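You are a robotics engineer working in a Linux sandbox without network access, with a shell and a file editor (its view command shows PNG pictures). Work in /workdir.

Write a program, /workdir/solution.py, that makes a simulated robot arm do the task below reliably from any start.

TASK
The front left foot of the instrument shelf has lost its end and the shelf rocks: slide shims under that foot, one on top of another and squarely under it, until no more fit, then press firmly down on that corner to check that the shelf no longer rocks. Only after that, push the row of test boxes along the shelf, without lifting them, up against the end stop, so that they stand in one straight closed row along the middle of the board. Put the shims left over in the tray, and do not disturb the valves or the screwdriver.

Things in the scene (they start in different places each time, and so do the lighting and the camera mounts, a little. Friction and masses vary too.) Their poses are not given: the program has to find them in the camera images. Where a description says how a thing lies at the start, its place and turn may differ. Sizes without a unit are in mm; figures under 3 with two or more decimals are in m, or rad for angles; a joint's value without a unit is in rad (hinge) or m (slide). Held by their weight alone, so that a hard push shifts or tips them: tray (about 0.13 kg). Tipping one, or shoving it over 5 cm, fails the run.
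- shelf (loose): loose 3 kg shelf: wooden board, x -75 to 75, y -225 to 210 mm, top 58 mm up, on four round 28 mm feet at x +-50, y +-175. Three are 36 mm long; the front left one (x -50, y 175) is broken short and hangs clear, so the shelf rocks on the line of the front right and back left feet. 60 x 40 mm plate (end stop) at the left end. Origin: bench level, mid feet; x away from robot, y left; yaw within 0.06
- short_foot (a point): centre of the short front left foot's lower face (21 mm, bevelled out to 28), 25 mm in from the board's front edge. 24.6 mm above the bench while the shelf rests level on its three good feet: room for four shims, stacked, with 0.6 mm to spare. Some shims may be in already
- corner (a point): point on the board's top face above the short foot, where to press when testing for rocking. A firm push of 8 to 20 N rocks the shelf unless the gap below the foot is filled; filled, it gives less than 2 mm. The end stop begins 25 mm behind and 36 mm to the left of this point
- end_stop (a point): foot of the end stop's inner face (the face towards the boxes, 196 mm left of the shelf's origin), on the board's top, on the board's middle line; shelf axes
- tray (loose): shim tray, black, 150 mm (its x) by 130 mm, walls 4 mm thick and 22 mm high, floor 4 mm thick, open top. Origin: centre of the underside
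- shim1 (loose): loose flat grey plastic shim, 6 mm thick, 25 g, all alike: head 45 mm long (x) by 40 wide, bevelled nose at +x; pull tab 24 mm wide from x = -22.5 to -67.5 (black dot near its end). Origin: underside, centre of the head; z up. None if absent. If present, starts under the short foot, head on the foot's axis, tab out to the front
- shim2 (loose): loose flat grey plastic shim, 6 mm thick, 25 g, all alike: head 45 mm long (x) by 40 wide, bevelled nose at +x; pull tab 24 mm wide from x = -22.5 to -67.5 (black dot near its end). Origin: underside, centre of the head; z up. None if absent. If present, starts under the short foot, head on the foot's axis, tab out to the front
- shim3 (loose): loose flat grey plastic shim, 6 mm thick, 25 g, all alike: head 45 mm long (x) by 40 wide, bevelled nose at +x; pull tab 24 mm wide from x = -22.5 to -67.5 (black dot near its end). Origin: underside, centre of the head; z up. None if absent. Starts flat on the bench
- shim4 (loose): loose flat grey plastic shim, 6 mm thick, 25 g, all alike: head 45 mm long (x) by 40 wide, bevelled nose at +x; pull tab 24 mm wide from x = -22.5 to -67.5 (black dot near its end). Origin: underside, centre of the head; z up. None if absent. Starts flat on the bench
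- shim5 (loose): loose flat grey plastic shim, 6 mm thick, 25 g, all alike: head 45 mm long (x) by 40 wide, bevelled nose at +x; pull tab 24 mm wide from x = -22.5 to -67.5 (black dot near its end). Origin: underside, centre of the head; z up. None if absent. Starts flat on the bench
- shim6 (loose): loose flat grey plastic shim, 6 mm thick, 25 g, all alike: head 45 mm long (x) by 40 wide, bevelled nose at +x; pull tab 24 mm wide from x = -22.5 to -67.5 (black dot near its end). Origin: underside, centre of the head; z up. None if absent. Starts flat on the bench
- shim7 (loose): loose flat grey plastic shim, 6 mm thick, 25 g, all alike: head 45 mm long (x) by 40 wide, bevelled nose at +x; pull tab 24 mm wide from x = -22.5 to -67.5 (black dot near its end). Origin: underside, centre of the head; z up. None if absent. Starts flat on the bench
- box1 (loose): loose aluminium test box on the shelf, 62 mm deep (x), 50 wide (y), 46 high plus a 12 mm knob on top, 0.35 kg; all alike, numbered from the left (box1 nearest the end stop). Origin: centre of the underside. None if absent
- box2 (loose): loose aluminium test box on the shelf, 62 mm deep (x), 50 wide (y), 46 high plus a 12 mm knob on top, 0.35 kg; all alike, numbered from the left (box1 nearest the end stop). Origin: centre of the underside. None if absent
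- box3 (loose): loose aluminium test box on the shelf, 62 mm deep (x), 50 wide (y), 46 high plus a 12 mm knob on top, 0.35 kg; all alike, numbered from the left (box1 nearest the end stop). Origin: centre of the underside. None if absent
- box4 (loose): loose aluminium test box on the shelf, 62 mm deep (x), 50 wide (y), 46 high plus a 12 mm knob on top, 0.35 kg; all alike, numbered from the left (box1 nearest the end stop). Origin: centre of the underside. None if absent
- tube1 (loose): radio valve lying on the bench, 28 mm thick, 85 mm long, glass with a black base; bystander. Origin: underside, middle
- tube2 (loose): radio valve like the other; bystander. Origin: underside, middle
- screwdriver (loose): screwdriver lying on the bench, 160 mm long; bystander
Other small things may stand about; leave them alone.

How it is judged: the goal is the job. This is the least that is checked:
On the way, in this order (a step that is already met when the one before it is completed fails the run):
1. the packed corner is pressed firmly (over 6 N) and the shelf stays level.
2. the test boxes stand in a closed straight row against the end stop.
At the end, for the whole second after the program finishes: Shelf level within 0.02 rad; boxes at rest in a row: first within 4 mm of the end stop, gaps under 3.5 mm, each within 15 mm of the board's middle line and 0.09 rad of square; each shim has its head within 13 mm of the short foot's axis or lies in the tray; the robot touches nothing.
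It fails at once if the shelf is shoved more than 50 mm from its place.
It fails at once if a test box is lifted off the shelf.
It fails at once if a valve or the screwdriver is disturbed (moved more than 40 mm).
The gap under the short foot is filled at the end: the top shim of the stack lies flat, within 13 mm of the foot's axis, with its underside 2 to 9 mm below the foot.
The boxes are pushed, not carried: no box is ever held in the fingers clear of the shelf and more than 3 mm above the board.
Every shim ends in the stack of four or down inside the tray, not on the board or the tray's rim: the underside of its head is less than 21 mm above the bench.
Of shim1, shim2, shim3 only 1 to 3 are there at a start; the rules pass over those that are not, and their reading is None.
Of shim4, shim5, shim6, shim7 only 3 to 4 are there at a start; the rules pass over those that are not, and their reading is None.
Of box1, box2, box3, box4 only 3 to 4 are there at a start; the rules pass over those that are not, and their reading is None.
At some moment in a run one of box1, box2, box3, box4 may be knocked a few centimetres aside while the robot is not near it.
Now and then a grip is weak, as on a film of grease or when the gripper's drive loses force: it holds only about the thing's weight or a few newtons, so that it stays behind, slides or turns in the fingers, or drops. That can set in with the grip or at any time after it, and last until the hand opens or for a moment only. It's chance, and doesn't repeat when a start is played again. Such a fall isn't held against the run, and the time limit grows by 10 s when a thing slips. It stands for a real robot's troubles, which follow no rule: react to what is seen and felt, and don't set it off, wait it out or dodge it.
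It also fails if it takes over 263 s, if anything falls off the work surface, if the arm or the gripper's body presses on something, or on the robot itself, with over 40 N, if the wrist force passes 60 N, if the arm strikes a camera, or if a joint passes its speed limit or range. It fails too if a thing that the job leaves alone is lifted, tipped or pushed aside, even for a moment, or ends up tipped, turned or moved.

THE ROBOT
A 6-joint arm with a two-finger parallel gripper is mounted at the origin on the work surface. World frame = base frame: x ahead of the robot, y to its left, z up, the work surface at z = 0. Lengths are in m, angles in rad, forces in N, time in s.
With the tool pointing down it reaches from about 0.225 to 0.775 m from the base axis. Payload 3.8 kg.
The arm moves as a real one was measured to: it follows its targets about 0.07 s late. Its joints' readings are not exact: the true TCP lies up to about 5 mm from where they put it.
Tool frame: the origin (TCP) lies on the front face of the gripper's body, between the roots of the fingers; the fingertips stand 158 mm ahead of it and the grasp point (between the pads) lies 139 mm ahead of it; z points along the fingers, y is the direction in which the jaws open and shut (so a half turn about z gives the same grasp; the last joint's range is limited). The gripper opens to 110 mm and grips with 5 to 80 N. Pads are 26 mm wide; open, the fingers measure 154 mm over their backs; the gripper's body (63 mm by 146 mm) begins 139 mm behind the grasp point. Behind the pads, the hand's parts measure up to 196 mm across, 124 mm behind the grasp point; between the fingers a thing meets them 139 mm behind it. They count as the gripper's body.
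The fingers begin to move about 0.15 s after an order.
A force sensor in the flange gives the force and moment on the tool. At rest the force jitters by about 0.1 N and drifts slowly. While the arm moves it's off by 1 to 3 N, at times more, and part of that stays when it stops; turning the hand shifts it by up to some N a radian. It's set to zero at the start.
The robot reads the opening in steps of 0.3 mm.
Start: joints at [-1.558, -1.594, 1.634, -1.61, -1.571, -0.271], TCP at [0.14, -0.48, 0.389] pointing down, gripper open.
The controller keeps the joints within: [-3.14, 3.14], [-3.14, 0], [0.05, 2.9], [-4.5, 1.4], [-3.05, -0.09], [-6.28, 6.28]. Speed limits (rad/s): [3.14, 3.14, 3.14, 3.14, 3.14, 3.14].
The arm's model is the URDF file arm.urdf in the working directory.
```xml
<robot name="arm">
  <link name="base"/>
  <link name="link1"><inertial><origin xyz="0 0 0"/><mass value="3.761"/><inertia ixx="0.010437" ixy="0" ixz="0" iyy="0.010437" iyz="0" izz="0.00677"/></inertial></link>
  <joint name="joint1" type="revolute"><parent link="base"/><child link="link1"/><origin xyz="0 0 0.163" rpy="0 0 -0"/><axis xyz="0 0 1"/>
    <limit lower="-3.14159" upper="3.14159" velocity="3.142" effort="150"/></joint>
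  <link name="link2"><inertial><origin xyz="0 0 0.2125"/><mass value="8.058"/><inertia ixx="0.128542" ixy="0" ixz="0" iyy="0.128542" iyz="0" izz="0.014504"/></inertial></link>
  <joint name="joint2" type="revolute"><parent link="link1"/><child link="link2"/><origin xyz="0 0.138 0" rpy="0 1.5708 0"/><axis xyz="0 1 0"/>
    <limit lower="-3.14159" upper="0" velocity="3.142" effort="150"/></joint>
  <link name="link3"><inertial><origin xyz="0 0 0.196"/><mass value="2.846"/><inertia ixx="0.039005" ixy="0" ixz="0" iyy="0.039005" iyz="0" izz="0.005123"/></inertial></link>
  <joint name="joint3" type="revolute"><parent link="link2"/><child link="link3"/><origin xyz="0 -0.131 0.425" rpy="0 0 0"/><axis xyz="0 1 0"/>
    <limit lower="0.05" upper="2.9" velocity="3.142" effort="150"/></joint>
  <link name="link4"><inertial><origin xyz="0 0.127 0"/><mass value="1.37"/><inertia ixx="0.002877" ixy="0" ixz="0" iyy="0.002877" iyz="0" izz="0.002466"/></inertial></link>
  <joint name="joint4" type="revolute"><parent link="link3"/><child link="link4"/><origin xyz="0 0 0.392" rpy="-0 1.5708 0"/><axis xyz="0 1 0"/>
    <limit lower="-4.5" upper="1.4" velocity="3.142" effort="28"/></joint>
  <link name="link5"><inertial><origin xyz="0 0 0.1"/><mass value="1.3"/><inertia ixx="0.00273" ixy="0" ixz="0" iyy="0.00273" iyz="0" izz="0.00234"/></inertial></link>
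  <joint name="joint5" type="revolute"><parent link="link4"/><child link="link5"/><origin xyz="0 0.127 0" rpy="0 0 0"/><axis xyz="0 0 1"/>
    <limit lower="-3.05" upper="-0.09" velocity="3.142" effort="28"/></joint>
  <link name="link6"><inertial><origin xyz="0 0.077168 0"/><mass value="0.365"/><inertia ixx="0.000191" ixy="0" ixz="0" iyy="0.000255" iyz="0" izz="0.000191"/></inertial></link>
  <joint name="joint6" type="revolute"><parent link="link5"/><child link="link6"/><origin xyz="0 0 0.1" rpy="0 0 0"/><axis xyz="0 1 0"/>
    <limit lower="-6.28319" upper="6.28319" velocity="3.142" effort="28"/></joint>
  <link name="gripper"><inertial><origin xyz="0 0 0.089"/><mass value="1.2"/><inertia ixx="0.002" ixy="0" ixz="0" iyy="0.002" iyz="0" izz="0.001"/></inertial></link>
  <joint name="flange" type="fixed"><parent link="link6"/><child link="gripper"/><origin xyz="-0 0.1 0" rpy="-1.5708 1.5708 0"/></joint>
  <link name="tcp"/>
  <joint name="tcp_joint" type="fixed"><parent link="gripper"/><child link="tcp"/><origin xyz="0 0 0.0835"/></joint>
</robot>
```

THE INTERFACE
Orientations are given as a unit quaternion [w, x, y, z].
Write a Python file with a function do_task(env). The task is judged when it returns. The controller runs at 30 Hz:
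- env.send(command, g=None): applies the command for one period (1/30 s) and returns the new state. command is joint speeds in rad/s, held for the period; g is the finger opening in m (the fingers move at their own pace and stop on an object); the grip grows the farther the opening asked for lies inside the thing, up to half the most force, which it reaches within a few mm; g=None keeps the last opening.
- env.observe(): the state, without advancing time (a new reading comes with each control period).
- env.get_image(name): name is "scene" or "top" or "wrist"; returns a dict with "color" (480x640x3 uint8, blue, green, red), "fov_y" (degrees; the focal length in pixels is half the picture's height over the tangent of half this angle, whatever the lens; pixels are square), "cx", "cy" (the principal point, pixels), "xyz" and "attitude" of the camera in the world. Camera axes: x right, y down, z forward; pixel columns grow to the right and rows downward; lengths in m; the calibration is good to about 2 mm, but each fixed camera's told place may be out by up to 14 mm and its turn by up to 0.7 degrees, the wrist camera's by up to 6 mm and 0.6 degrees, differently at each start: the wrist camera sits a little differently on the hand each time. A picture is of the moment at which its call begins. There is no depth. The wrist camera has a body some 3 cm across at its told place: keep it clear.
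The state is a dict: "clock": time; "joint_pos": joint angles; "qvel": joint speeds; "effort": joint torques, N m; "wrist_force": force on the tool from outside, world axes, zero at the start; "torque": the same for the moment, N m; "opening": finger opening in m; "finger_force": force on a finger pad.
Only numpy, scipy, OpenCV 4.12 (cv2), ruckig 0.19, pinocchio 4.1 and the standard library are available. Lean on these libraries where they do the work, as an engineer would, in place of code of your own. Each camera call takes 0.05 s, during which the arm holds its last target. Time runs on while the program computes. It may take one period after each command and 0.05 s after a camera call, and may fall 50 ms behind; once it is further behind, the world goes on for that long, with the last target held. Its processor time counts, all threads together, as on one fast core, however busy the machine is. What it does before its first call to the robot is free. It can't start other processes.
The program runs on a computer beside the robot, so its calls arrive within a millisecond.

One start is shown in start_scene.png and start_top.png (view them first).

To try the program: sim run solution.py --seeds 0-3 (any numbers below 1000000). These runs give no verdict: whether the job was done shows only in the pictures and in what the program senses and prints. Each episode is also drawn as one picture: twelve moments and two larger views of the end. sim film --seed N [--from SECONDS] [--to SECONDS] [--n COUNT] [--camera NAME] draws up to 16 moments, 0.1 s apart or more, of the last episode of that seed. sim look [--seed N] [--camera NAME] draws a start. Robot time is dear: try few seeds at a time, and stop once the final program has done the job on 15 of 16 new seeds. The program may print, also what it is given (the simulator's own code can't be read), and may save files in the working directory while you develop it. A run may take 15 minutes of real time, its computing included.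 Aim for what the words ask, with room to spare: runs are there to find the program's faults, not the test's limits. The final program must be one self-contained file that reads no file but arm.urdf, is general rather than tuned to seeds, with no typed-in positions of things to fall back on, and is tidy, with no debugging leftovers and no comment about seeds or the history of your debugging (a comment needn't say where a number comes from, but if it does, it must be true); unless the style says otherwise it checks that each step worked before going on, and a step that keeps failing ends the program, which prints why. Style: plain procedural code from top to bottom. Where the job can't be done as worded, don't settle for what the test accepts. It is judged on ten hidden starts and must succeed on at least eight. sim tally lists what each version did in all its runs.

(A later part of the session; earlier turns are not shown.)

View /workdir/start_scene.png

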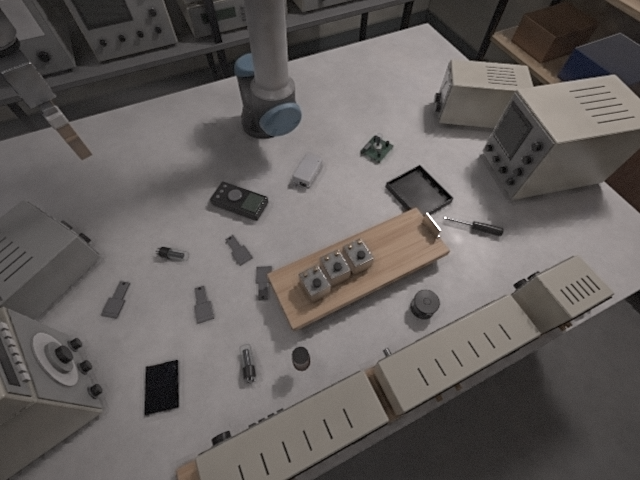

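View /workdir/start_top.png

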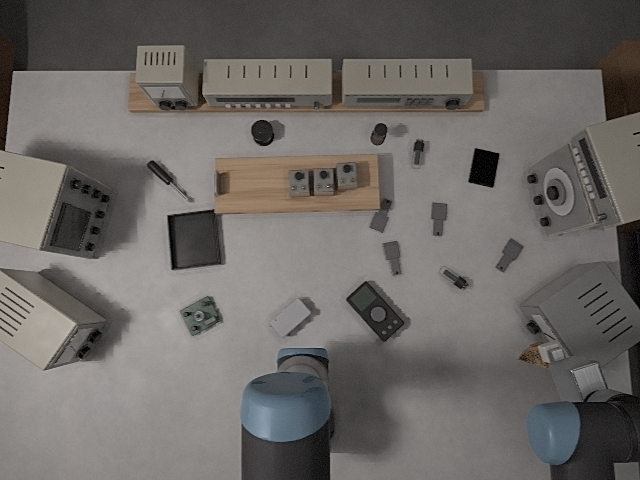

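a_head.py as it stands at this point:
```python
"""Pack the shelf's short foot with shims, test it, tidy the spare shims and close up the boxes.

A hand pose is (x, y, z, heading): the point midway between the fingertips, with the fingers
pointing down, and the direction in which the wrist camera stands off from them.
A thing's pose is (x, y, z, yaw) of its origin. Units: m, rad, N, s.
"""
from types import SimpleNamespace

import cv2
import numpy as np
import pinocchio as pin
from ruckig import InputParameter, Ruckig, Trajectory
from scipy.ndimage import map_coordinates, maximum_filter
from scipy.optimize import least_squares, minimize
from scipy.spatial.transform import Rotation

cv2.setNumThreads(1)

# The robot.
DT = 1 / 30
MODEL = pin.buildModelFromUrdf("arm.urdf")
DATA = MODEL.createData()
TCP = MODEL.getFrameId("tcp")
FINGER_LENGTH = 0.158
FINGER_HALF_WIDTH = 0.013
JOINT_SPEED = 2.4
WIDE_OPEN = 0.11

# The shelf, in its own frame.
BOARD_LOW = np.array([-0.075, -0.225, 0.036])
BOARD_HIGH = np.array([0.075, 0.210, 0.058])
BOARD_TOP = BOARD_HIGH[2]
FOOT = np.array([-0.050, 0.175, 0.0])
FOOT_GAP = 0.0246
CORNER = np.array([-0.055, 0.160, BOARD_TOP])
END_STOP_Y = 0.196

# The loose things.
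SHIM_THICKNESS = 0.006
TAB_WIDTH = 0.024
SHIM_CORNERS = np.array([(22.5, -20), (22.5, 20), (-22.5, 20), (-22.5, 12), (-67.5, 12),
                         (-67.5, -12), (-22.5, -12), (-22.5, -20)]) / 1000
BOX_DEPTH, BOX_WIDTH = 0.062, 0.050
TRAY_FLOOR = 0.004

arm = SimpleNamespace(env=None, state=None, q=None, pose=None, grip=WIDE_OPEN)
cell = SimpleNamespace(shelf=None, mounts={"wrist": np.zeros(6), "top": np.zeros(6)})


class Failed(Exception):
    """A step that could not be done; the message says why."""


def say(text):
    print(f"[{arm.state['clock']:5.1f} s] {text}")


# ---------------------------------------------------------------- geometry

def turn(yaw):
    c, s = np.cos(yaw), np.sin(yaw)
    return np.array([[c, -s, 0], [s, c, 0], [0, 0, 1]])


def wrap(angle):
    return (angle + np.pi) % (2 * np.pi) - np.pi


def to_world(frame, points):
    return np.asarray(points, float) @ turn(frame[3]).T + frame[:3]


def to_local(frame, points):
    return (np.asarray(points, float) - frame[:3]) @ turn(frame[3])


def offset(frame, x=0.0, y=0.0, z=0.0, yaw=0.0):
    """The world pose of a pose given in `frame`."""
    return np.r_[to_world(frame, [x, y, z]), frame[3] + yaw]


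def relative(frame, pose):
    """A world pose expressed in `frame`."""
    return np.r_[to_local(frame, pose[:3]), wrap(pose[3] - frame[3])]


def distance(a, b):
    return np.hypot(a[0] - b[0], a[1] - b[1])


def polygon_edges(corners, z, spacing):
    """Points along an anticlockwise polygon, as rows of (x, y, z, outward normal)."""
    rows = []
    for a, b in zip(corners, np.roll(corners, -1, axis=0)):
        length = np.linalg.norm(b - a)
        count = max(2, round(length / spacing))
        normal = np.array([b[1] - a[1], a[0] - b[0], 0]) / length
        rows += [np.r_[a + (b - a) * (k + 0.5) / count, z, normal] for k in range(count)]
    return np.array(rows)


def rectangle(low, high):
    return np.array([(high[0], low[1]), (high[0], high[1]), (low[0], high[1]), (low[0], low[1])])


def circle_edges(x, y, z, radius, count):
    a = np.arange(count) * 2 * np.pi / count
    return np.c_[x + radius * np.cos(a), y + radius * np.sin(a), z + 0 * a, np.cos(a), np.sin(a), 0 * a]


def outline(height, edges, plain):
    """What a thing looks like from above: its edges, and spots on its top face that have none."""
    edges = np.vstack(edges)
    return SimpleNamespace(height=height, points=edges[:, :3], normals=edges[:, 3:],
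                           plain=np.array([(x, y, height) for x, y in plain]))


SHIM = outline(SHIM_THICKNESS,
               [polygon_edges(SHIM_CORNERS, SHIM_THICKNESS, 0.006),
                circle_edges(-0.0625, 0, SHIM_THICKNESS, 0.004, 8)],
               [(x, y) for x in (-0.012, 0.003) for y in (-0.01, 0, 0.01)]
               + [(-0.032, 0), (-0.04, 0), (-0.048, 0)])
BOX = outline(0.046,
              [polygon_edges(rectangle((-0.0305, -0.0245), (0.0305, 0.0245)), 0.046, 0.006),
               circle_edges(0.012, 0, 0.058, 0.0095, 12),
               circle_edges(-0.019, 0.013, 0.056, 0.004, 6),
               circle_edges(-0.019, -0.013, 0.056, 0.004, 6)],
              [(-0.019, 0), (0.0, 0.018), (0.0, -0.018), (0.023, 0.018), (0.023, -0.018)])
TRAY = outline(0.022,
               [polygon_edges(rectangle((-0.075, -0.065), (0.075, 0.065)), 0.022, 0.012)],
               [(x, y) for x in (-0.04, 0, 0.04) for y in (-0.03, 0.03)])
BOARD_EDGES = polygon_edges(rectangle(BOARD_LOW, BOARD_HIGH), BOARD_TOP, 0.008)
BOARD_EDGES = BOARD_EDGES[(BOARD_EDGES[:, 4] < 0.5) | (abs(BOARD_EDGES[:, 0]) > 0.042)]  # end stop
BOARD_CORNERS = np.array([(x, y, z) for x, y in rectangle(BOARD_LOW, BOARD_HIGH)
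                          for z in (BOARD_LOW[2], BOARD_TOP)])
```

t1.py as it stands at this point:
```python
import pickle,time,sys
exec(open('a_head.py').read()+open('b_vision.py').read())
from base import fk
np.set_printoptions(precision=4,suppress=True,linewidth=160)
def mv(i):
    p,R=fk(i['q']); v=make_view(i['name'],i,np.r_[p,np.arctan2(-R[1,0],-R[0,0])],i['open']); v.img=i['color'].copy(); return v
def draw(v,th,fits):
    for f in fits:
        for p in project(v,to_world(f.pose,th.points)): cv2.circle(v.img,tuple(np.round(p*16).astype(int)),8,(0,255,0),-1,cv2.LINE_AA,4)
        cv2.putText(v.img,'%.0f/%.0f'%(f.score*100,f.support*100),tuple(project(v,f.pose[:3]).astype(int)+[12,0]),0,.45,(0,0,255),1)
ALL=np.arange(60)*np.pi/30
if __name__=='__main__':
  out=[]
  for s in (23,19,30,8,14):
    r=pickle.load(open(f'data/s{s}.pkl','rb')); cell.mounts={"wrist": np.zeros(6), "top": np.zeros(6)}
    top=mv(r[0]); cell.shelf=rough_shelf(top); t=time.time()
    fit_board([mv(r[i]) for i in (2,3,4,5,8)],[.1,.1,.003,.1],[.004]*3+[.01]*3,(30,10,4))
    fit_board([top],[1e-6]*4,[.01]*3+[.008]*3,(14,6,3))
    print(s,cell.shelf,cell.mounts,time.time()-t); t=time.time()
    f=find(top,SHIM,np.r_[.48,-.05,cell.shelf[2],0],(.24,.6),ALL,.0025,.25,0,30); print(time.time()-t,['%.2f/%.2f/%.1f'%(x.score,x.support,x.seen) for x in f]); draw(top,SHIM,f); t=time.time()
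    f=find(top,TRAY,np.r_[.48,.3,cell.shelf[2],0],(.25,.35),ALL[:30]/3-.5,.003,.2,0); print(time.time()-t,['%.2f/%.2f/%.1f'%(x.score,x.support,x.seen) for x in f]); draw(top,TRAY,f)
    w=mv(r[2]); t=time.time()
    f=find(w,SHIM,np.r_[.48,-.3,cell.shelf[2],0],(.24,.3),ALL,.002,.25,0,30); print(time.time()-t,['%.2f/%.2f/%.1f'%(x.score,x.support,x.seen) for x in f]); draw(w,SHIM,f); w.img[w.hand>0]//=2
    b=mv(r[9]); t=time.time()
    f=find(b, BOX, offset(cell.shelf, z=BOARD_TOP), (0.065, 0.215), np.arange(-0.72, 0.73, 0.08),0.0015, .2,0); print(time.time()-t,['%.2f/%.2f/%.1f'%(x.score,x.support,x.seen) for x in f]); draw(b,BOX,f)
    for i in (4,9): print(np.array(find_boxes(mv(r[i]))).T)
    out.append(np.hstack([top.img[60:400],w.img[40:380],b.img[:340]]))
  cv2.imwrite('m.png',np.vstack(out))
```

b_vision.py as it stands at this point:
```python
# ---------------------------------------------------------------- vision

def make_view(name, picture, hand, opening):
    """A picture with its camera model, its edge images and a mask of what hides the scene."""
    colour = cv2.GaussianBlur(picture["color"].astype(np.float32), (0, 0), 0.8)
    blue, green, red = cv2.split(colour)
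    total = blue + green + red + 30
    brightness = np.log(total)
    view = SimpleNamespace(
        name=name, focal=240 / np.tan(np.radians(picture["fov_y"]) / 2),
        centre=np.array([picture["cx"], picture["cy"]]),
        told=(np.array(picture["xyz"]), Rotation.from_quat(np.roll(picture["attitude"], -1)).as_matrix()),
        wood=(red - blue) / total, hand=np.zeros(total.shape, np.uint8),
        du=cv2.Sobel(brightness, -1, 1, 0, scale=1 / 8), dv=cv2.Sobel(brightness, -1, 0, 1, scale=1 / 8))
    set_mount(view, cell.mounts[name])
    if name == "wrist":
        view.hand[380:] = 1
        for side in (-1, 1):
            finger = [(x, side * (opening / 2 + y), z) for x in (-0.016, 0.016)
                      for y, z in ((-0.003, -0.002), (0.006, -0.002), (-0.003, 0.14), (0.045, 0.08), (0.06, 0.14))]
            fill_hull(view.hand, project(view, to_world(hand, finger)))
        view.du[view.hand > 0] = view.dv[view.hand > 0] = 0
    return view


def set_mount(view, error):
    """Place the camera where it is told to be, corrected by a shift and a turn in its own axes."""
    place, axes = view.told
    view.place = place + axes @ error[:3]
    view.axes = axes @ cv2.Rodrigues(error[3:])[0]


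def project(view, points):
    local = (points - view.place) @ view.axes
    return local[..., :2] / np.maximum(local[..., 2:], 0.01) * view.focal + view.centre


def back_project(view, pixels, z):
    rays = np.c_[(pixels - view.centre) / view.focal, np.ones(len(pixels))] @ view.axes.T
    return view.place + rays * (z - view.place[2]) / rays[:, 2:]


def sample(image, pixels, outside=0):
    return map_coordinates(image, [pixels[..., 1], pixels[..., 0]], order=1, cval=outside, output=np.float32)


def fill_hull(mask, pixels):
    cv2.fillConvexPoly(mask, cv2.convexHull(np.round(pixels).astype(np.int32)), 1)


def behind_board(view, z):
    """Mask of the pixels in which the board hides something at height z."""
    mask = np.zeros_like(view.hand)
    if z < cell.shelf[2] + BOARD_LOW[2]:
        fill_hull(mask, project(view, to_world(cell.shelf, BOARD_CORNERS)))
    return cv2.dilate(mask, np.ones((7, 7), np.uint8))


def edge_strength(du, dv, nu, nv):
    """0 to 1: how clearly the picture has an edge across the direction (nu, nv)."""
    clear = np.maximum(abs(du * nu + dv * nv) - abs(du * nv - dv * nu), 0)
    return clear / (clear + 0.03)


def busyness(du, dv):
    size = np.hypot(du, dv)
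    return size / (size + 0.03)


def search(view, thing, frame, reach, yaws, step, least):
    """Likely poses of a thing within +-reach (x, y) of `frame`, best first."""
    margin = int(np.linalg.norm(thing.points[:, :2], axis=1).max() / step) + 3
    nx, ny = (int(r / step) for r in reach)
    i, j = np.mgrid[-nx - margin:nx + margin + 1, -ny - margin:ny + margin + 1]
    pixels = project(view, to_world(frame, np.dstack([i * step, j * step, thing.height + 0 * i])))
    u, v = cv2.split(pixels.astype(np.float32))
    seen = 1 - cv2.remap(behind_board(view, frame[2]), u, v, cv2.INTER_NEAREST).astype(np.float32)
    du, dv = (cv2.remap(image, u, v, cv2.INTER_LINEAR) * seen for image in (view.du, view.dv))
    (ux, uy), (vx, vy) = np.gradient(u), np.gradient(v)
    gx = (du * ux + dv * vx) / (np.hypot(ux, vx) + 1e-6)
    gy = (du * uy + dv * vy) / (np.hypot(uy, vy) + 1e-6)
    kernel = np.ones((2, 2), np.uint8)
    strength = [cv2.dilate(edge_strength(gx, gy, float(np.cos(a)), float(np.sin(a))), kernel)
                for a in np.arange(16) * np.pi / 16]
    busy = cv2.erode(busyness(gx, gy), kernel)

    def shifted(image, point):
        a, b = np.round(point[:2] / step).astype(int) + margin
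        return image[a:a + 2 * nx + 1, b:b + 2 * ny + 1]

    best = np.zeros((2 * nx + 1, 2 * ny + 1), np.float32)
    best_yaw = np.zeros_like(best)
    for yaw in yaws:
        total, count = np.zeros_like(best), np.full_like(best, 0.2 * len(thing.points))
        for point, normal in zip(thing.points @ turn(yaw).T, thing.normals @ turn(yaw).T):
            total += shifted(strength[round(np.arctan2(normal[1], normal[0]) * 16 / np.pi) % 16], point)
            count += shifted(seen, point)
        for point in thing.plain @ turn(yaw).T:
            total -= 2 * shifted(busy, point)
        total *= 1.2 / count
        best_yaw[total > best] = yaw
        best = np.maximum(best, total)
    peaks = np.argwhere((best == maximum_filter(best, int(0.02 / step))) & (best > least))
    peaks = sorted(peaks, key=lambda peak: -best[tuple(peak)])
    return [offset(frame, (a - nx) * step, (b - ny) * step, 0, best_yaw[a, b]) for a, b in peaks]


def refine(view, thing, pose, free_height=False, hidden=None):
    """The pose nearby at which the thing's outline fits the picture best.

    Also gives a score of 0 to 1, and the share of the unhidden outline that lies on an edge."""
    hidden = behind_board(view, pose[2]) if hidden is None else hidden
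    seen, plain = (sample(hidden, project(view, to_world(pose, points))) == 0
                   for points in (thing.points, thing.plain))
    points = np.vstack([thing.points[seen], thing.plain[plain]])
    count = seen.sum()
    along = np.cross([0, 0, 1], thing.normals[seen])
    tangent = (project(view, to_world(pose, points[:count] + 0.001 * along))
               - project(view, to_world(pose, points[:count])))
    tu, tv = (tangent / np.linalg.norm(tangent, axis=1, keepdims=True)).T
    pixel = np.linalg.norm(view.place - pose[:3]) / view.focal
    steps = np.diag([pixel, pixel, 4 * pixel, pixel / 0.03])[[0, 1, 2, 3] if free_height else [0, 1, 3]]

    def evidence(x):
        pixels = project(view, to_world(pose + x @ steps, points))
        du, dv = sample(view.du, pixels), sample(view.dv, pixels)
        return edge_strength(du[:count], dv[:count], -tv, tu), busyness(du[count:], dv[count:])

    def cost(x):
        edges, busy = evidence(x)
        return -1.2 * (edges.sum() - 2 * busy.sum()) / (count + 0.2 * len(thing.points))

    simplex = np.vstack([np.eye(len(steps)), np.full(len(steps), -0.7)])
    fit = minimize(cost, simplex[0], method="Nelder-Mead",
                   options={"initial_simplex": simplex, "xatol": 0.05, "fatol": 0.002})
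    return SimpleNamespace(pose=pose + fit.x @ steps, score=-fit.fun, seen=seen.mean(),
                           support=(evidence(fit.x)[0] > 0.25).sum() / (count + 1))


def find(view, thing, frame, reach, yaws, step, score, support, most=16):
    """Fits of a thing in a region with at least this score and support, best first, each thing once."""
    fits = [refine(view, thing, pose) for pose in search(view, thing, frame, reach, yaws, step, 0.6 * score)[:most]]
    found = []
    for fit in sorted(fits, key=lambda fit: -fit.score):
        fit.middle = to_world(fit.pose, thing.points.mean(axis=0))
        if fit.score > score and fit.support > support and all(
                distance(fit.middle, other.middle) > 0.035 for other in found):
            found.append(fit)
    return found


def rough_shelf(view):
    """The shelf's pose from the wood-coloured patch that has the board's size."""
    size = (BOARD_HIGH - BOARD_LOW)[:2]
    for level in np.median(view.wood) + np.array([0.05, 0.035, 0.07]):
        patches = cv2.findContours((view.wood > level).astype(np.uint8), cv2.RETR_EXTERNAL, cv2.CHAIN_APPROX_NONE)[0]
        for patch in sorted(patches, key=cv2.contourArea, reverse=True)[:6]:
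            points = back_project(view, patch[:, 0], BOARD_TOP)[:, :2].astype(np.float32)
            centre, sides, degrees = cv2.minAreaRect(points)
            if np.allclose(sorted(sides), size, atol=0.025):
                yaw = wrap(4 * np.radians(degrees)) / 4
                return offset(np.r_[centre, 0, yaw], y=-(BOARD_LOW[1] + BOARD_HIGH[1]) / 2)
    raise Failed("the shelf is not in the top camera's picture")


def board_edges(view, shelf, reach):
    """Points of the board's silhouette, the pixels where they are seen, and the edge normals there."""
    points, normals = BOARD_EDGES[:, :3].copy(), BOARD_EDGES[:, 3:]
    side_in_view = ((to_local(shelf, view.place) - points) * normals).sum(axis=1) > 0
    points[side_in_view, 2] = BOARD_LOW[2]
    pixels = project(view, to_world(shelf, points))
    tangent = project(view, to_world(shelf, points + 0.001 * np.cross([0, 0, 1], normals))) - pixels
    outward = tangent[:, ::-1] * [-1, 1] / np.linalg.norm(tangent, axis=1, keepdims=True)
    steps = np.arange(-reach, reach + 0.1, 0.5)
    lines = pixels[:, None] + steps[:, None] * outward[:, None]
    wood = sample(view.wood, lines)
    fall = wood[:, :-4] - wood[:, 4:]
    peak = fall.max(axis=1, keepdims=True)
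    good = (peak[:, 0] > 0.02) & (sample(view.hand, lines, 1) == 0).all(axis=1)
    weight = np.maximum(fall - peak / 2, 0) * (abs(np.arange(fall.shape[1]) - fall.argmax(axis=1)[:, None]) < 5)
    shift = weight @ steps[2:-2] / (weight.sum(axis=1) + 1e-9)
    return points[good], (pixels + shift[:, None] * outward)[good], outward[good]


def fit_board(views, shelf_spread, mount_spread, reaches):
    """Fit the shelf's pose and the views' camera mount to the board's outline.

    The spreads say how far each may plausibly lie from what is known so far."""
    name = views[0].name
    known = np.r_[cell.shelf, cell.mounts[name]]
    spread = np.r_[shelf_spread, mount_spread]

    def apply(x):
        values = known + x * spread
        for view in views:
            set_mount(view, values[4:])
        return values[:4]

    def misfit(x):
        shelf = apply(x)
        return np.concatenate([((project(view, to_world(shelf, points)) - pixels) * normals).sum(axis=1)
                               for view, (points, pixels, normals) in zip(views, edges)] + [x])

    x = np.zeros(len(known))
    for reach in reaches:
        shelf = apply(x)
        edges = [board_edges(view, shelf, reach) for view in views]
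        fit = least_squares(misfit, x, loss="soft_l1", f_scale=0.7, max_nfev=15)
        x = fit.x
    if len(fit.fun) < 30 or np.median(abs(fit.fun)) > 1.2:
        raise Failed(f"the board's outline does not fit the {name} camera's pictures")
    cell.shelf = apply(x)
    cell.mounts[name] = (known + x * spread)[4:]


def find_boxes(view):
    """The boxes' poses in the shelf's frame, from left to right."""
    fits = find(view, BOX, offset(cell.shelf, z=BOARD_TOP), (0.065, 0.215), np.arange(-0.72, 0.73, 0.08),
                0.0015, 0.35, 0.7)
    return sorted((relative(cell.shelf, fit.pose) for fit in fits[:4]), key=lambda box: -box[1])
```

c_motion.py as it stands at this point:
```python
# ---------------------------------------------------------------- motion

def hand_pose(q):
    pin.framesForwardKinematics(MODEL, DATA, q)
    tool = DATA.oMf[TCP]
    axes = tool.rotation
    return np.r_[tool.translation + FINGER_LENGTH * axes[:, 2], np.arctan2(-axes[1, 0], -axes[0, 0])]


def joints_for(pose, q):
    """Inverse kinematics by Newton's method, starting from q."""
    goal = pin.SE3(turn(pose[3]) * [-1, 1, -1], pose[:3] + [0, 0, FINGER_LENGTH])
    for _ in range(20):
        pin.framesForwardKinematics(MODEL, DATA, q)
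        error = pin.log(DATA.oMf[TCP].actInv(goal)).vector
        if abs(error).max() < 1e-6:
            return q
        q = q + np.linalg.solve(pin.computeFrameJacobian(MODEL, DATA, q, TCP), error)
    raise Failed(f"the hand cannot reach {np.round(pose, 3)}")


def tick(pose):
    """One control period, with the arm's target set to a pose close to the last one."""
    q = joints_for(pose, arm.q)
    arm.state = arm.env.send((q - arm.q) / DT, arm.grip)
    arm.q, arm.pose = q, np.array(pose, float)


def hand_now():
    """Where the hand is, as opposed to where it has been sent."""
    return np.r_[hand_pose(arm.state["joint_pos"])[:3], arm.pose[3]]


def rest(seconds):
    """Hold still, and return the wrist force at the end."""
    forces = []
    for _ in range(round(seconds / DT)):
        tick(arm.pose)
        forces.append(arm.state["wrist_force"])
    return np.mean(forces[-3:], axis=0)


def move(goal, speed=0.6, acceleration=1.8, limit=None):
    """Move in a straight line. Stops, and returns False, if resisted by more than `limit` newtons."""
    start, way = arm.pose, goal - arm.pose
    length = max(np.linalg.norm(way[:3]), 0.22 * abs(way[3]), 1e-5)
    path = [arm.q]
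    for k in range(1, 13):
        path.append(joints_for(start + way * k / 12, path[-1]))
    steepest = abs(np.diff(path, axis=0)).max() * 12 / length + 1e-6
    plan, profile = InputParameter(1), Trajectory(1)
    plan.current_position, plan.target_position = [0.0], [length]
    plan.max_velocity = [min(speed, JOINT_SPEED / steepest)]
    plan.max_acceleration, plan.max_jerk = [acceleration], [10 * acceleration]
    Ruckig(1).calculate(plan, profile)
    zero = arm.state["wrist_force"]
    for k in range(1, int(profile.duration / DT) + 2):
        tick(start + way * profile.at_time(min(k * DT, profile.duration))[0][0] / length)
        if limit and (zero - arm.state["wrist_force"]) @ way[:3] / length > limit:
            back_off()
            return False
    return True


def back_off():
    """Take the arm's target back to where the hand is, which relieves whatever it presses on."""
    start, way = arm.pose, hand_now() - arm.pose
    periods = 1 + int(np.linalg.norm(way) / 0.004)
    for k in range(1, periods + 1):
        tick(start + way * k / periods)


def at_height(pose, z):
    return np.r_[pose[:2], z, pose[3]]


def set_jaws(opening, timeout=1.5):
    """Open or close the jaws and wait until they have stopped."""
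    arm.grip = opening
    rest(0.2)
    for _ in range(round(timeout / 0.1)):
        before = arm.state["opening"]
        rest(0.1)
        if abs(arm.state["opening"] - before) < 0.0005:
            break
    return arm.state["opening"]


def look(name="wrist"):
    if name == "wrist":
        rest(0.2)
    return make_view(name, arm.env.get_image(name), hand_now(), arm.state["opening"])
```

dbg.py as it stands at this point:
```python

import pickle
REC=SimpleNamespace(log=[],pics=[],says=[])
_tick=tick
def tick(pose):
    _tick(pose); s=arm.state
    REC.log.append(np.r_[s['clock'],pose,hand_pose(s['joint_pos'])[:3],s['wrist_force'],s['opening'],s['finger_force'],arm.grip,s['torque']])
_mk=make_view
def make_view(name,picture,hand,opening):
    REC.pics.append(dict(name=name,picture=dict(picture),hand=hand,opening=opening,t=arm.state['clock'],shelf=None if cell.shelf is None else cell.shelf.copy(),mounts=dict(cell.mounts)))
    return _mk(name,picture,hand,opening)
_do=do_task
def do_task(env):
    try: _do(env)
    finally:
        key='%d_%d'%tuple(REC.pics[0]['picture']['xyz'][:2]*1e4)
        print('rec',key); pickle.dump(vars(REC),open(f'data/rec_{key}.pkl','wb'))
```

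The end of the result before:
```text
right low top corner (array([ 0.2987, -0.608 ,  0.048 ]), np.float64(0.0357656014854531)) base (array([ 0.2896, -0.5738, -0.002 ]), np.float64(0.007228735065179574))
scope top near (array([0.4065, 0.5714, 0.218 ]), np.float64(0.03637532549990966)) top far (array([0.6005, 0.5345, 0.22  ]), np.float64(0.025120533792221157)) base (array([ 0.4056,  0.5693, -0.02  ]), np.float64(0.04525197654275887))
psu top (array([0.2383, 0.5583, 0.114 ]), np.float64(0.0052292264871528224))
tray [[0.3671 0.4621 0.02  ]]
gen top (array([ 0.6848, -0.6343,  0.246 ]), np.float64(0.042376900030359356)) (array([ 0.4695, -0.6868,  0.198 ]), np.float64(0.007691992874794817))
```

```bash
cd /workdir; python3 - <<'EOF'
s=open('a_head.py').read()
s=s.replace('''arm = SimpleNamespace(env=None, state=None, q=None, pose=None, grip=WIDE_OPEN)
cell = SimpleNamespace(shelf=None, mounts={"wrist": np.zeros(6), "top": np.zeros(6)})
''','''# How the job is done.
SAFE_HEIGHT = 0.135    # fingertips clear the boxes' knobs
SURVEY_HEIGHT = 0.22
CARRY_HEIGHT = 0.055   # low, so that a dropped shim lands flat and near by
LANE_X = -0.16         # shims are carried along this line in front of the shelf
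TAB_GRIP = 0.054       # from the fingers to the centre of a held shim's head
TAB_OPENING = 0.033
TAB_FORCE = 10         # a much harder pinch bends the fingertips apart
TIP_CLEARANCE = 0.0007
LANDING = 0.040        # a shim is laid on the stack this far short of the foot's axis
PRESS_FORCE = 12
ROW_FORCE = 13
UP, DOWN = np.array([0, 0, 1.0, 0]), np.array([0, 0, -1.0, 0])
ANY_YAW = np.arange(-30, 30) * np.pi / 30

arm = SimpleNamespace(env=None, state=None, q=None, pose=None, home=None, grip=WIDE_OPEN)
cell = SimpleNamespace(shelf=None, mounts=None, tray=None, clutter=None, loose=None, bench=None)
''')
s=s.replace('''def say(text)''','''class Slipped(Exception):
    """The shim being handled is not where it should be; the message says how that showed."""


def say(text)''')
s=s.replace("BOARD_TOP, 0.008)","BOARD_TOP, 0.006)")
s=s.replace("from scipy.spatial.transform","from scipy.spatial.distance import cdist\nfrom scipy.spatial.transform")
open('a_head.py','w').write(s)

s=open('b_vision.py').read()
s=s.replace("wood=(red - blue) / total, hand","total=total, wood=(red - blue) / total, hand")
open('b_vision.py','w').write(s)

s=open('c_motion.py').read()
a=s.index('def at_height')
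s=s[:a]+'''def at_height(pose, z):
    return np.r_[pose[:2], z, pose[3]]


def travel(goal):
    """Go to a pose at or above the safe height, rising first if need be."""
    if arm.pose[2] < SAFE_HEIGHT - 0.01:
        move(at_height(arm.pose, SAFE_HEIGHT))
    move(goal)


def lower(z):
    """Go straight down to a height at which nothing should be in the way."""
    if arm.pose[2] > z + 0.06:
        clear = move(at_height(arm.pose, z + 0.035), 0.3, 1.2, limit=12)
    else:
        clear = True
    return clear and move(at_height(arm.pose, z), 0.08, 0.6, limit=6)


def feel_down(depth, speed=0.009):
    """Creep down until the fingers, or what they hold, touch. Returns the height of the touch, or None."""
    zero = rest(0.2)[2]
    empty = arm.state["finger_force"] < 0.1
    goal = arm.pose[2] - depth
    while arm.pose[2] > goal:
        tick(arm.pose + DOWN * speed * DT)
        if arm.state["wrist_force"][2] - zero > (4 if empty else 2.5) or (empty and arm.state["finger_force"] > 0.2):
            back_off()
            return arm.pose[2]
    return None


def press_down(force, zero, seconds):
    """Bear down with a steady force. Returns the force reached."""
    for _ in range(round(seconds / DT)):
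        shortfall = force - (arm.state["wrist_force"][2] - zero)
        tick(arm.pose + DOWN * np.clip(8e-6 * shortfall, -2e-4, 2e-4))
    return rest(0.1)[2] - zero


def set_jaws(opening):
    """Open or close the jaws and wait until they have stopped."""
    arm.grip = opening
    rest(0.2)
    for _ in range(15):
        before = arm.state["opening"]
        rest(0.1)
        if abs(arm.state["opening"] - before) < 0.0005:
            break


def look(name="wrist"):
    if name == "wrist":
        rest(0.2)
    return make_view(name, arm.env.get_image(name), hand_now(), arm.state["opening"])


'''
open('c_motion.py','w').write(s)
EOF
cat > d_steps.py <<'EOF'
# ---------------------------------------------------------------- finding things

def foot():
    return offset(cell.shelf, *FOOT)


def from_board(points):
    """How far world points lie outside the board, seen from above, and the way out from it."""
    local = to_local(cell.shelf, points)
    way = (local - np.clip(local, BOARD_LOW, BOARD_HIGH)) * [1, 1, 0]
    return np.linalg.norm(way, axis=-1), way @ turn(cell.shelf[3]).T


def in_tray(shim):
    return (abs(to_local(cell.tray, to_world(shim, SHIM.points))[:, :2]) < (0.074, 0.064)).all()


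def note_shims(fits):
    """Add shims that lie loose on the bench to the list of them."""
    for fit in fits:
        known = any(distance(fit.middle, other.middle) < 0.03 for other in cell.loose)
        if not known and distance(fit.pose, foot()) > 0.025 and not in_tray(fit.pose):
            cell.loose.append(fit)


def note_shims_from_top(view):
    note_shims(find(view, SHIM, np.r_[0.48, 0, cell.shelf[2], 0], (0.27, 0.62), ANY_YAW, 0.0025, 0.47, 0.77, 30))


def note_shims_from_wrist(view):
    below = np.r_[view.place[:2], cell.shelf[2], 0]
    reach = 0.7 * view.place[2]
    note_shims(find(view, SHIM, below, (reach, reach), ANY_YAW, 0.0022, 0.4, 0.84))


def look_from(places):
    """Wrist pictures from poses given in the shelf's frame."""
    views = []
    for place in places:
        travel(offset(cell.shelf, *place))
        views.append(look())
    return views


def survey():
    """Calibrate both cameras on the board's outline, then find the tray, the shims and the clutter."""
    cell.mounts = {"wrist": np.zeros(6), "top": np.zeros(6)}
    top = look("top")
    cell.shelf = rough_shelf(top)
    views = look_from([(-0.2, -0.3, SURVEY_HEIGHT, 0), (-0.06, 0, SURVEY_HEIGHT, -np.pi / 2),
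                       (-0.06, 0, SURVEY_HEIGHT, 0), (-0.06, 0, SURVEY_HEIGHT, np.pi / 2),
                       (-0.21, 0.05, SAFE_HEIGHT + 0.02, 0)])
    fit_board(views, [0.1, 0.1, 0.003, 0.1], [0.004] * 3 + [0.01] * 3, (30, 10, 4))
    fit_board([top], [1e-6] * 4, [0.01] * 3 + [0.008] * 3, (14, 6, 3))

    trays = find(top, TRAY, np.r_[0.48, 0, cell.shelf[2], 0], (0.27, 0.62), np.arange(-30, 30) * np.pi / 60,
                 0.003, 0.55, 0.8)
    trays = [fit for fit in trays if fit.seen > 0.6]
    if not trays:
        raise Failed("the tray is not in the top camera's picture")
    cell.tray = trays[0].pose

    dark = np.argwhere(top.total < 0.5 * cv2.blur(top.total, (61, 61)))[::2, ::-1]
    dark = back_project(top, dark, 0.015)
    cell.clutter = dark[from_board(dark)[0] > 0.02, :2]

    cell.loose = []
    for view in views[0], views[-1]:
        note_shims_from_wrist(view)
    note_shims_from_top(top)
    say(f"found the shelf, the tray and {len(cell.loose)} loose shims")


def park():
    move(at_height(arm.pose, arm.home[2]))
    move(arm.home)
    rest(0.2)


def look_for_lost_shim(near):
    """Look over the bench around a place, and from the top camera if that shows nothing new."""
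    count = len(cell.loose)
    arm.grip = WIDE_OPEN
    travel(np.r_[near[0] - 0.1, near[1], SURVEY_HEIGHT - 0.03, 0])
    note_shims_from_wrist(look())
    if len(cell.loose) == count:
        park()
        note_shims_from_top(look("top"))


def look_at_shim(shim, heading):
    """A close look, from straight above, at a shim whose pose is roughly known. None if it is not there."""
    middle = to_world(shim, SHIM.points.mean(axis=0))
    travel(offset(np.r_[middle[:2], SAFE_HEIGHT, heading], x=-0.075))
    fits = find(look(), SHIM, at_height(shim, cell.shelf[2]), (0.05, 0.05), ANY_YAW, 0.0015, 0.36, 0.78, 8)
    fits = [fit for fit in fits if distance(fit.middle, middle) < 0.04 and distance(fit.pose, foot()) > 0.025]
    return fits[0].pose if fits else None


def room_around(points):
    """Distance from these world points to the nearest of the things that are to be left alone."""
    return cdist(points[:, :2], cell.clutter).min(initial=1.0)


# ---------------------------------------------------------------- handling a shim

def tab_clearance(shim):
    """The room between the board and the fingers, were they astride the shim's tab."""
    fingers = polygon_edges(rectangle((-FINGER_HALF_WIDTH, -0.043), (FINGER_HALF_WIDTH, 0.043)), 0, 0.006)
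    return from_board(to_world(offset(shim, x=-TAB_GRIP), fingers[:, :3]))[0].min()


def drag_clear(shim):
    """Press the shut fingertips on a shim that lies too near the board, and slide it out into the open."""
    spots = to_world(shim, [(x, y, 0) for x in np.arange(-0.018, 0.02, 0.004) for y in (-0.012, 0, 0.012)]
                     + [(x, 0, 0) for x in np.arange(-0.062, -0.02, 0.004)])
    gaps, ways = from_board(spots)
    middle = to_world(shim, SHIM.points.mean(axis=0))
    best = np.argmax(np.minimum(gaps, 0.018) - 0.1 * np.linalg.norm(spots - middle, axis=1))
    if gaps[best] < 0.002:
        raise Failed("a shim lies under the board, out of the fingers' reach")
    out = ways[best] / gaps[best]
    spot = spots[best] + out * max(0, FINGER_HALF_WIDTH + 0.004 - gaps[best])

    body = to_world(shim, SHIM.points)
    feet = to_world(cell.shelf, [FOOT * [sx, sy, 1] for sx in (-1, 1) for sy in (-1, 1)])
    options = []
    for angle in np.linspace(-1.4, 1.4, 15):
        for length in np.arange(0.01, 0.125, 0.01):
            shift = turn(angle) @ out * length
            swept = np.vstack([body + shift * share for share in (0.33, 0.67, 1)])
            enough = tab_clearance(shim + np.r_[shift, 0]) > 0.008
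            if enough or length > 0.115:
                crowding = max(0, 0.03 - room_around(swept)) + max(0, 0.018 - cdist(swept[:, :2], feet[:, :2]).min())
                options.append((length + 10 * crowding, np.r_[shift, 0]))
                break
    shift = min(options, key=lambda option: option[0])[1]

    arm.grip = 0
    travel(np.r_[spot[:2], SAFE_HEIGHT, arm.pose[3] + wrap(2 * (np.arctan2(out[1], out[0]) - arm.pose[3])) / 2])
    if lower(cell.shelf[2] + SHIM_THICKNESS + 0.005):
        zero = rest(0.2)[2]
        if feel_down(0.012) is not None:
            press_down(4, zero, 0.4)
            start, periods = arm.pose, round(np.linalg.norm(shift) / 0.04 / DT)
            for k in range(1, periods + 1):
                shortfall = 4 - (arm.state["wrist_force"][2] - zero)
                tick(at_height(start + shift * k / periods, arm.pose[2] - 6e-6 * shortfall))
            rest(0.2)
            return shim + shift
    return shim


def holding():
    return arm.state["finger_force"] > 0.5 and 0.018 < arm.state["opening"] < 0.027


def pinch_tab():
    set_jaws(TAB_WIDTH - 0.0024)
    for _ in range(4):
        if arm.state["finger_force"] > TAB_FORCE:
            break
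        arm.grip -= 0.0003
        rest(0.23)
    if not holding():
        raise Slipped("the jaws did not close on the tab")


def check_hold():
    """The held shim's pose relative to the hand, once the fingers and the camera agree that it is held flat."""
    if not holding():
        raise Slipped("the shim has left the fingers")
    view = look()
    fit = refine(view, SHIM, offset(arm.pose, x=TAB_GRIP), free_height=True, hidden=view.hand)
    held = relative(arm.pose, fit.pose)
    if fit.score < 0.33 or abs(held[0] - TAB_GRIP) > 0.005 or held[2] < -0.007 or abs(held[3]) > 0.08:
        raise Slipped("the shim has moved in the fingers")
    return held


def pick(shim):
    """Pick up a loose shim by its tab. Returns False if a close look shows that there is no shim."""
    for _ in range(4):
        blocked = tab_clearance(shim) < 0.003
        arm.grip = TAB_OPENING
        if from_board(to_world(shim, SHIM.points))[0].min() < 0.001 and blocked:
            gaps, ways = from_board(to_world(shim, SHIM.points))
            out = ways[gaps.argmax()]
            shim = look_at_shim(shim, wrap(np.arctan2(out[1], out[0]) + 0.8) - 0.8)
        else:
            shim = look_at_shim(shim, wrap(shim[3] - 0.8) + 0.8)
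        if shim is None:
            return False
        if tab_clearance(shim) >= 0.003:
            break
        say("a shim's tab is too near the board to grip: dragging the shim out")
        shim = drag_clear(shim)
    else:
        raise Failed("a shim will not slide out from the board")

    shim[3] = wrap(shim[3] - 0.8) + 0.8
    move(at_height(offset(shim, x=-TAB_GRIP), SAFE_HEIGHT))
    if not lower(cell.shelf[2] + 0.005) or feel_down(0.013) is None:
        raise Slipped("the fingers did not come down on the bench beside the tab")
    move(arm.pose + UP * TIP_CLEARANCE)
    pinch_tab()
    if from_board(to_world(shim, SHIM.points))[0].min() < 0.006:
        out = from_board(arm.pose[:3])[1]
        out /= np.linalg.norm(out)
        length = next((length for length in np.arange(0.004, 0.08, 0.004)
                       if from_board(to_world(shim, SHIM.points) + out * length)[0].min() > 0.006), 0.08)
        move(arm.pose + UP * 0.008, 0.1)
        move(arm.pose + np.r_[out * length, 0], 0.1, limit=10)
    move(at_height(arm.pose, cell.shelf[2] + CARRY_HEIGHT), 0.2, 1.0)
    check_hold()
    return True


def carry(*stops):
    """Carry the held shim to the lane in front of the shelf and on through these poses."""
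    here = relative(cell.shelf, arm.pose)
    if here[0] > LANE_X + 0.02:
        stops = (np.r_[to_world(cell.shelf, [LANE_X, here[1], 0]), arm.pose[3]],) + stops
    for stop in stops:
        start, goal = arm.pose, at_height(stop, arm.pose[2])
        move(goal, 0.3, 0.9, until=lambda: not holding())
        if not holding():
            raise Slipped("the shim has left the fingers")


def lay_down():
    """Lay a badly held shim on a free patch of bench in the lane, to be picked up afresh."""
    spots = [offset(cell.shelf, LANE_X + dx, y) for dx in (0, -0.03) for y in np.arange(-0.45, 0.11, 0.02)]
    others = np.array([fit.middle for fit in cell.loose] + [cell.tray[:3]])

    def cost(spot):
        body = to_world(offset(spot, x=TAB_GRIP), SHIM.points)
        room = min(room_around(body), cdist(body, others).min() - 0.04)
        return distance(spot, arm.pose) + 30 * max(0, 0.035 - room)

    move(at_height(arm.pose, 0.11), 0.2)
    move(at_height(min(spots, key=cost), 0.11), 0.3, 0.9, until=lambda: not holding())
    if holding():
        move(at_height(arm.pose, 0.08), 0.1)
        tilted = offset(arm.pose, x=-0.015)
        move(at_height(tilted, cell.shelf[2] + 0.005), 0.05, limit=7)


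def recover(slip):
    """Empty the hand after a slip and find the shim again."""
    say(f"{slip}: looking for it to take it again")
    if holding():
        lay_down()
    set_jaws(TAB_OPENING)
    look_for_lost_shim(offset(arm.pose, x=TAB_GRIP / 2))


def take_next_shim():
    """Pick up the loose shim that is nearest the foot and easy to grip. False if there is none."""
    while cell.loose:
        cell.loose.sort(key=lambda fit: distance(fit.pose, foot()) + (tab_clearance(fit.pose) < 0.003))
        if pick(cell.loose.pop(0).pose):
            return True
    return False


# ---------------------------------------------------------------- packing the foot

def look_at_foot():
    """A picture of the stack's tabs, in which the shelf's pose is also measured afresh."""
    goal = offset(foot(), x=-0.14, z=0.085)
    if distance(arm.pose, goal) < 0.12 and arm.pose[2] < goal[2]:
        move(at_height(arm.pose, CARRY_HEIGHT))
        move(goal)
    else:
        travel(at_height(goal, SAFE_HEIGHT))
        move(goal)
    view = look()
    fit_board([view], [0.005, 0.005, 1e-6, 0.004], [1e-6] * 6, (12, 4))
    return view


def touch_bench():
    """Feel the bench's height just in front of the stack."""
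    arm.grip = 0
    move(offset(foot(), x=-0.095, z=0.035))
    height = feel_down(0.014, 0.006) if lower(cell.shelf[2] + 0.006) else None
    if height is None:
        raise Failed("the bench in front of the short foot is not where it was seen")
    cell.bench = height


def count_stack():
    """The number of shims under the foot, from the height at which the shut fingers touch their tabs."""
    arm.grip = 0
    move(at_height(arm.pose, max(arm.pose[2], cell.bench + 0.03)))
    move(at_height(offset(foot(), x=-TAB_GRIP), cell.bench + 0.03), 0.2)
    height = feel_down(0.034, 0.018)
    move(at_height(arm.pose, cell.bench + 0.035))
    layers = -1 if height is None else (height - cell.bench) / SHIM_THICKNESS
    if layers < -0.5 or abs(layers - round(layers)) > 0.3:
        raise Failed("the stack under the short foot is not a whole number of shims high")
    return round(layers)


def slide_home(layer, held):
    """With the jaws astride the tab of the shim lying on `layer` others, grip it and slide it under the foot."""
    pinch_tab()
    move(arm.pose + UP * 0.0002)
    move(at_height(offset(offset(foot(), yaw=-held[3]), -held[0], -held[1]), arm.pose[2]), 0.03, 0.3, limit=14)
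    rest(0.15)
    set_jaws(TAB_OPENING)


def grip_height(layer):
    return cell.bench + layer * SHIM_THICKNESS + TIP_CLEARANCE


def insert(layer):
    """Lay the held shim on the stack of `layer` shims, slide it under the foot and see that it is square."""
    carry(offset(foot(), x=-TAB_GRIP - 0.054))
    held = check_hold()
    landing = offset(offset(foot(), x=-LANDING, yaw=-held[3]), -held[0], -held[1])
    over = grip_height(layer) + 0.004
    if not (lower(over) and move(at_height(landing, over), 0.08, 0.6, limit=6)):
        move(offset(foot(), x=-TAB_GRIP - 0.06, z=over))
        raise Slipped("the shim met something on its way to the stack")
    move(at_height(landing, grip_height(layer)), 0.015, limit=5)
    set_jaws(TAB_WIDTH + 0.003)  # lets it settle flat
    move(at_height(landing, grip_height(layer)), 0.02, limit=5)
    slide_home(layer, held)

    for _ in range(4):
        view = look_at_foot()
        top = at_height(foot(), cell.shelf[2] + layer * SHIM_THICKNESS)
        fits = find(view, SHIM, offset(top, x=-0.018), (0.034, 0.02), np.arange(-7, 8) * 0.06, 0.001, 0.36, 0.7, 6)
        if not fits:
            raise Slipped("the shim is not on the stack")
        shim = relative(top, fits[0].pose)
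        say(f"shim {layer + 1} lies {1000 * np.hypot(*shim[:2]):.1f} mm from the foot's axis, turned {shim[3]:.2f} rad")
        if np.hypot(*shim[:2]) < 0.004 and abs(shim[3]) < 0.07:
            return
        grip = max(TAB_GRIP, shim[0] + 0.044)
        move(at_height(offset(fits[0].pose, x=-grip), arm.pose[2]))
        if not lower(grip_height(layer)):
            raise Slipped("the shim does not lie flat on the stack")
        slide_home(layer, [grip, 0, 0, 0])
    raise Failed(f"shim {layer + 1} will not go squarely under the foot")


def pack_foot():
    look_at_foot()
    touch_bench()
    layers = count_stack()
    say(f"{layers} shims are under the foot already")
    slips = 0
    while (layers + 1) * SHIM_THICKNESS < FOOT_GAP:
        try:
            if not take_next_shim():
                park()
                note_shims_from_top(look("top"))
                if not take_next_shim():
                    raise Failed(f"no more shims are to be seen, and only {layers} are under the foot")
            insert(layers)
            layers += 1
            if (layers + 1) * SHIM_THICKNESS > FOOT_GAP:
                layers = count_stack()
        except Slipped as slip:
            slips += 1
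            if slips > 5:
                raise Failed(f"packing the foot keeps going wrong: {slip}") from None
            recover(slip)
    say(f"the stack is {layers} shims high and no more fit")


def press_corner():
    """Press firmly on the packed corner and measure how far it gives."""
    arm.grip = 0
    corner = offset(cell.shelf, *CORNER)
    move(at_height(arm.pose, cell.bench + BOARD_TOP + 0.02))
    move(at_height(corner, arm.pose[2]), 0.2)
    move(at_height(corner, cell.bench + BOARD_TOP + 0.004), 0.08, limit=6)
    zero = rest(0.2)[2]
    touch = feel_down(0.008, 0.005)
    if touch is None:
        raise Failed("the shelf's corner is lower than it should be")
    force = press_down(PRESS_FORCE, zero, 2.0)
    give = touch - hand_now()[2]
    move(arm.pose + UP * 0.02, 0.1)
    say(f"pressed the corner with {force:.1f} N: it gave {1000 * give:.1f} mm")
    if force < 8 or give > 0.002:
        raise Failed("the shelf still rocks")


# ---------------------------------------------------------------- the spare shims

def look_in_tray():
    """Measure the tray's pose afresh. Returns the hand's pose over it and the shims in it, in that frame."""
    heading = np.pi / 2 + wrap(4 * cell.tray[3]) / 4
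    travel(offset(np.r_[cell.tray[:2], SAFE_HEIGHT, heading], x=-0.1))
    view = look()
    trays = find(view, TRAY, cell.tray, (0.03, 0.03), np.arange(-8, 9) * 0.03, 0.0015, 0.3, 0.6, 4)
    if trays:
        cell.tray = trays[0].pose
    centre = np.r_[cell.tray[:3], np.pi / 2 + wrap(4 * cell.tray[3]) / 4]
    fits = find(view, SHIM, offset(centre, z=TRAY_FLOOR), (0.07, 0.07), ANY_YAW, 0.0015, 0.4, 0.8, 8)
    return centre, [relative(centre, fit.pose) for fit in fits if in_tray(fit.pose)]


def put_in_tray(centre, side):
    """Lay the held shim in one half of the tray."""
    goal = offset(centre, x=0.0225 - TAB_GRIP, y=0.024 * side)
    here = relative(cell.shelf, goal)
    carry(np.r_[to_world(cell.shelf, [LANE_X, here[1], 0]), goal[3]], goal)
    check_hold()
    if lower(cell.shelf[2] + TRAY_FLOOR + SHIM_THICKNESS + 0.006):
        feel_down(0.018, 0.012)
    set_jaws(TAB_OPENING)


def tidy_shims():
    if not cell.loose:
        return
    slips, stowed = 0, 0
    centre, shims = look_in_tray()
    while True:
        try:
            if not take_next_shim():
                return
            side = 1 if sum(np.sign(shim[1]) for shim in shims) <= 0 else -1
            put_in_tray(centre, side)
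            centre, shims = look_in_tray()
            if not any(abs(shim[1] - 0.024 * side) < 0.02 for shim in shims):
                raise Slipped("the shim is not where it was laid in the tray")
            say("a spare shim is in the tray")
        except Slipped as slip:
            slips += 1
            if slips > 5:
                raise Failed(f"putting the spare shims away keeps going wrong: {slip}") from None
            recover(slip)


# ---------------------------------------------------------------- the boxes

def look_at_boxes():
    arm.grip = WIDE_OPEN
    travel(offset(cell.shelf, x=-0.095, z=SAFE_HEIGHT + 0.025))
    view = look()
    fit_board([view], [0.005, 0.005, 0.002, 0.01], [1e-6] * 6, (12, 4))
    boxes = find_boxes(view)
    if len(boxes) < 3:
        raise Failed(f"only {len(boxes)} boxes are to be seen on the shelf")
    return boxes


def gaps(boxes):
    """The gap to the left of each box."""
    return -np.diff([END_STOP_Y + BOX_WIDTH / 2] + [box[1] for box in boxes]) - BOX_WIDTH


def in_line(box, slack=1):
    return abs(box[0]) < 0.003 * slack and abs(box[3]) < 0.03 * slack


def square_box(box):
    """Nudge a box onto the board's middle line, and square, between the slowly closing jaws."""
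    arm.grip = WIDE_OPEN - 0.01
    x = box[0] - np.clip(box[0], -0.006, 0.006)
    travel(offset(cell.shelf, x, box[1], SAFE_HEIGHT, np.pi / 2))
    if not lower(cell.shelf[2] + BOARD_TOP + 0.01):
        return
    move(offset(cell.shelf, 0, box[1], BOARD_TOP + 0.01, np.pi / 2), 0.05, limit=15)
    while arm.grip > BOX_DEPTH - 0.003 and arm.state["finger_force"] < 8:
        arm.grip -= 0.002 if arm.grip > BOX_DEPTH + 0.012 else 0.001
        tick(arm.pose)
    rest(0.3)
    set_jaws(BOX_DEPTH + 0.016)


def push_row(boxes):
    """Push the last box with both fingers, and the others with it, until the row stands against the end stop."""
    arm.grip = 0.03
    z = BOARD_TOP + 0.01
    start = boxes[-1][1] - BOX_WIDTH / 2 - FINGER_HALF_WIDTH - 0.009
    end = END_STOP_Y - len(boxes) * BOX_WIDTH - FINGER_HALF_WIDTH
    travel(offset(cell.shelf, 0, start, SAFE_HEIGHT, np.pi / 2))
    if not lower(cell.shelf[2] + z):
        return
    zero = rest(0.2)
    left = offset(cell.shelf, y=1) - cell.shelf

    def resisted():
        return (zero - arm.state["wrist_force"]) @ left[:3] > ROW_FORCE

    move(offset(cell.shelf, 0, max(start, end - 0.006), z, np.pi / 2), 0.05, 0.3, until=resisted)
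    move(offset(cell.shelf, 0, end + 0.008, z, np.pi / 2), 0.005, 0.3, until=resisted)
    move(arm.pose - 0.008 * left, 0.05)


def close_row():
    for _ in range(5):
        boxes = look_at_boxes()
        say(f"boxes: gaps {np.round(1000 * gaps(boxes), 1)} mm, "
            f"off the middle line {np.round([1000 * box[0] for box in boxes], 1)} mm, "
            f"turned {np.round([box[3] for box in boxes], 2)} rad")
        if gaps(boxes).max() < 0.0018 and all(in_line(box, 1.6) for box in boxes):
            return
        for box in boxes:
            if not in_line(box):
                square_box(box)
        push_row(boxes)
    raise Failed("the boxes will not stand in a closed straight row")


# ---------------------------------------------------------------- the job

def do_task(env):
    arm.env, arm.state, arm.grip = env, env.observe(), WIDE_OPEN
    arm.q = np.array(arm.state["joint_pos"])
    arm.pose = arm.home = hand_pose(arm.q)
    try:
        survey()
        pack_foot()
        press_corner()
        tidy_shims()
        for _ in range(3):
            close_row()
            park()
            top = look("top")
            note_shims_from_top(top)
            boxes = find_boxes(top)
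            if not cell.loose and len(boxes) >= 3 and gaps(boxes).max() < 0.008 and all(in_line(box, 4) for box in boxes):
                say("done")
                return
            tidy_shims()
        raise Failed("the last check from the top camera keeps finding something out of place")
    except Failed as failure:
        say(f"stopped: {failure}")
EOF
python3 - <<'EOF'
s=open('/workdir/c_motion.py').read()
s=s.replace('''def move(goal, speed=0.6, acceleration=1.8, limit=None):
    """Move in a straight line. Stops, and returns False, if resisted by more than `limit` newtons."""''','''def move(goal, speed=0.6, acceleration=1.8, limit=None, until=lambda: False):
    """Move in a straight line.

    Stops short, and returns False, if resisted by more than `limit` newtons or once `until()` is true."""''')
s=s.replace('''        if limit and (zero - arm.state["wrist_force"]) @ way[:3] / length > limit:
            back_off()
''','''        if until() or limit and (zero - arm.state["wrist_force"]) @ way[:3] / length > limit:
            back_off()
''')
s=s.replace("periods = 1 + int(np.linalg.norm(way) / 0.004)","periods = 1 + int(np.linalg.norm(way) / 0.003)")
open('/workdir/c_motion.py','w').write(s)
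EOF
cat > build.sh <<'EOF'
cat a_head.py b_vision.py c_motion.py d_steps.py > solution.py; cat solution.py dbg.py > dev.py
EOF
sed -i 's/mounts=dict(cell.mounts)/mounts=dict(cell.mounts or {})/' dbg.py; sh build.sh; sim run dev.py --seeds 2,1
```

```text
seed 2: ran (8.34 s, 0.24 s of it while the program computed)
  peaks (forces smoothed over 0.04 s; joint_speed as a share of its limit): {'wrist_N': 2.88, 'joint_speed': 0.76}
  printed:
    [  6.8 s] stopped: the tray is not in the top camera's picture
    rec 3054_-211
seed 1: ran (126.32 s, 1.38 s of it while the program computed)
  peaks (forces smoothed over 0.04 s; joint_speed as a share of its limit): {'wrist_N': 32.09, 'joint_speed': 0.76}
  printed:
    [  6.7 s] found the shelf, the tray and 5 loose shims
    [ 14.3 s] 2 shims are under the foot already
    [ 28.1 s] shim 3 lies 0.4 mm from the foot's axis, turned -0.02 rad
    [ 44.5 s] shim 4 lies 1.5 mm from the foot's axis, turned -0.00 rad
    [ 46.3 s] the stack is 4 shims high and no more fit
    [ 51.3 s] pressed the corner with 12.0 N: it gave 1.2 mm
    [ 67.7 s] a spare shim is in the tray
    [ 81.9 s] a spare shim is in the tray
    [ 96.0 s] a spare shim is in the tray
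    [ 97.3 s] boxes: gaps [113.3  -4.3 103.7] mm, off the middle line [  0.4 -33.6   5.4] mm, turned [-0.3  -0.24  0.04] rad
    [113.7 s] boxes: gaps [109.7   2.6 146.7] mm, off the middle line [-1.8 -2.6 -1. ] mm, turned [-0.28 -0.31  0.02] rad
    [124.9 s] stopped: only 2 boxes are to be seen on the shelf
    rec 2870_-343
seed 1 drawn, picture: /workdir/pics/film_10_1.png
seed 2 drawn, picture: /workdir/pics/film_10_2.png
2 run
```

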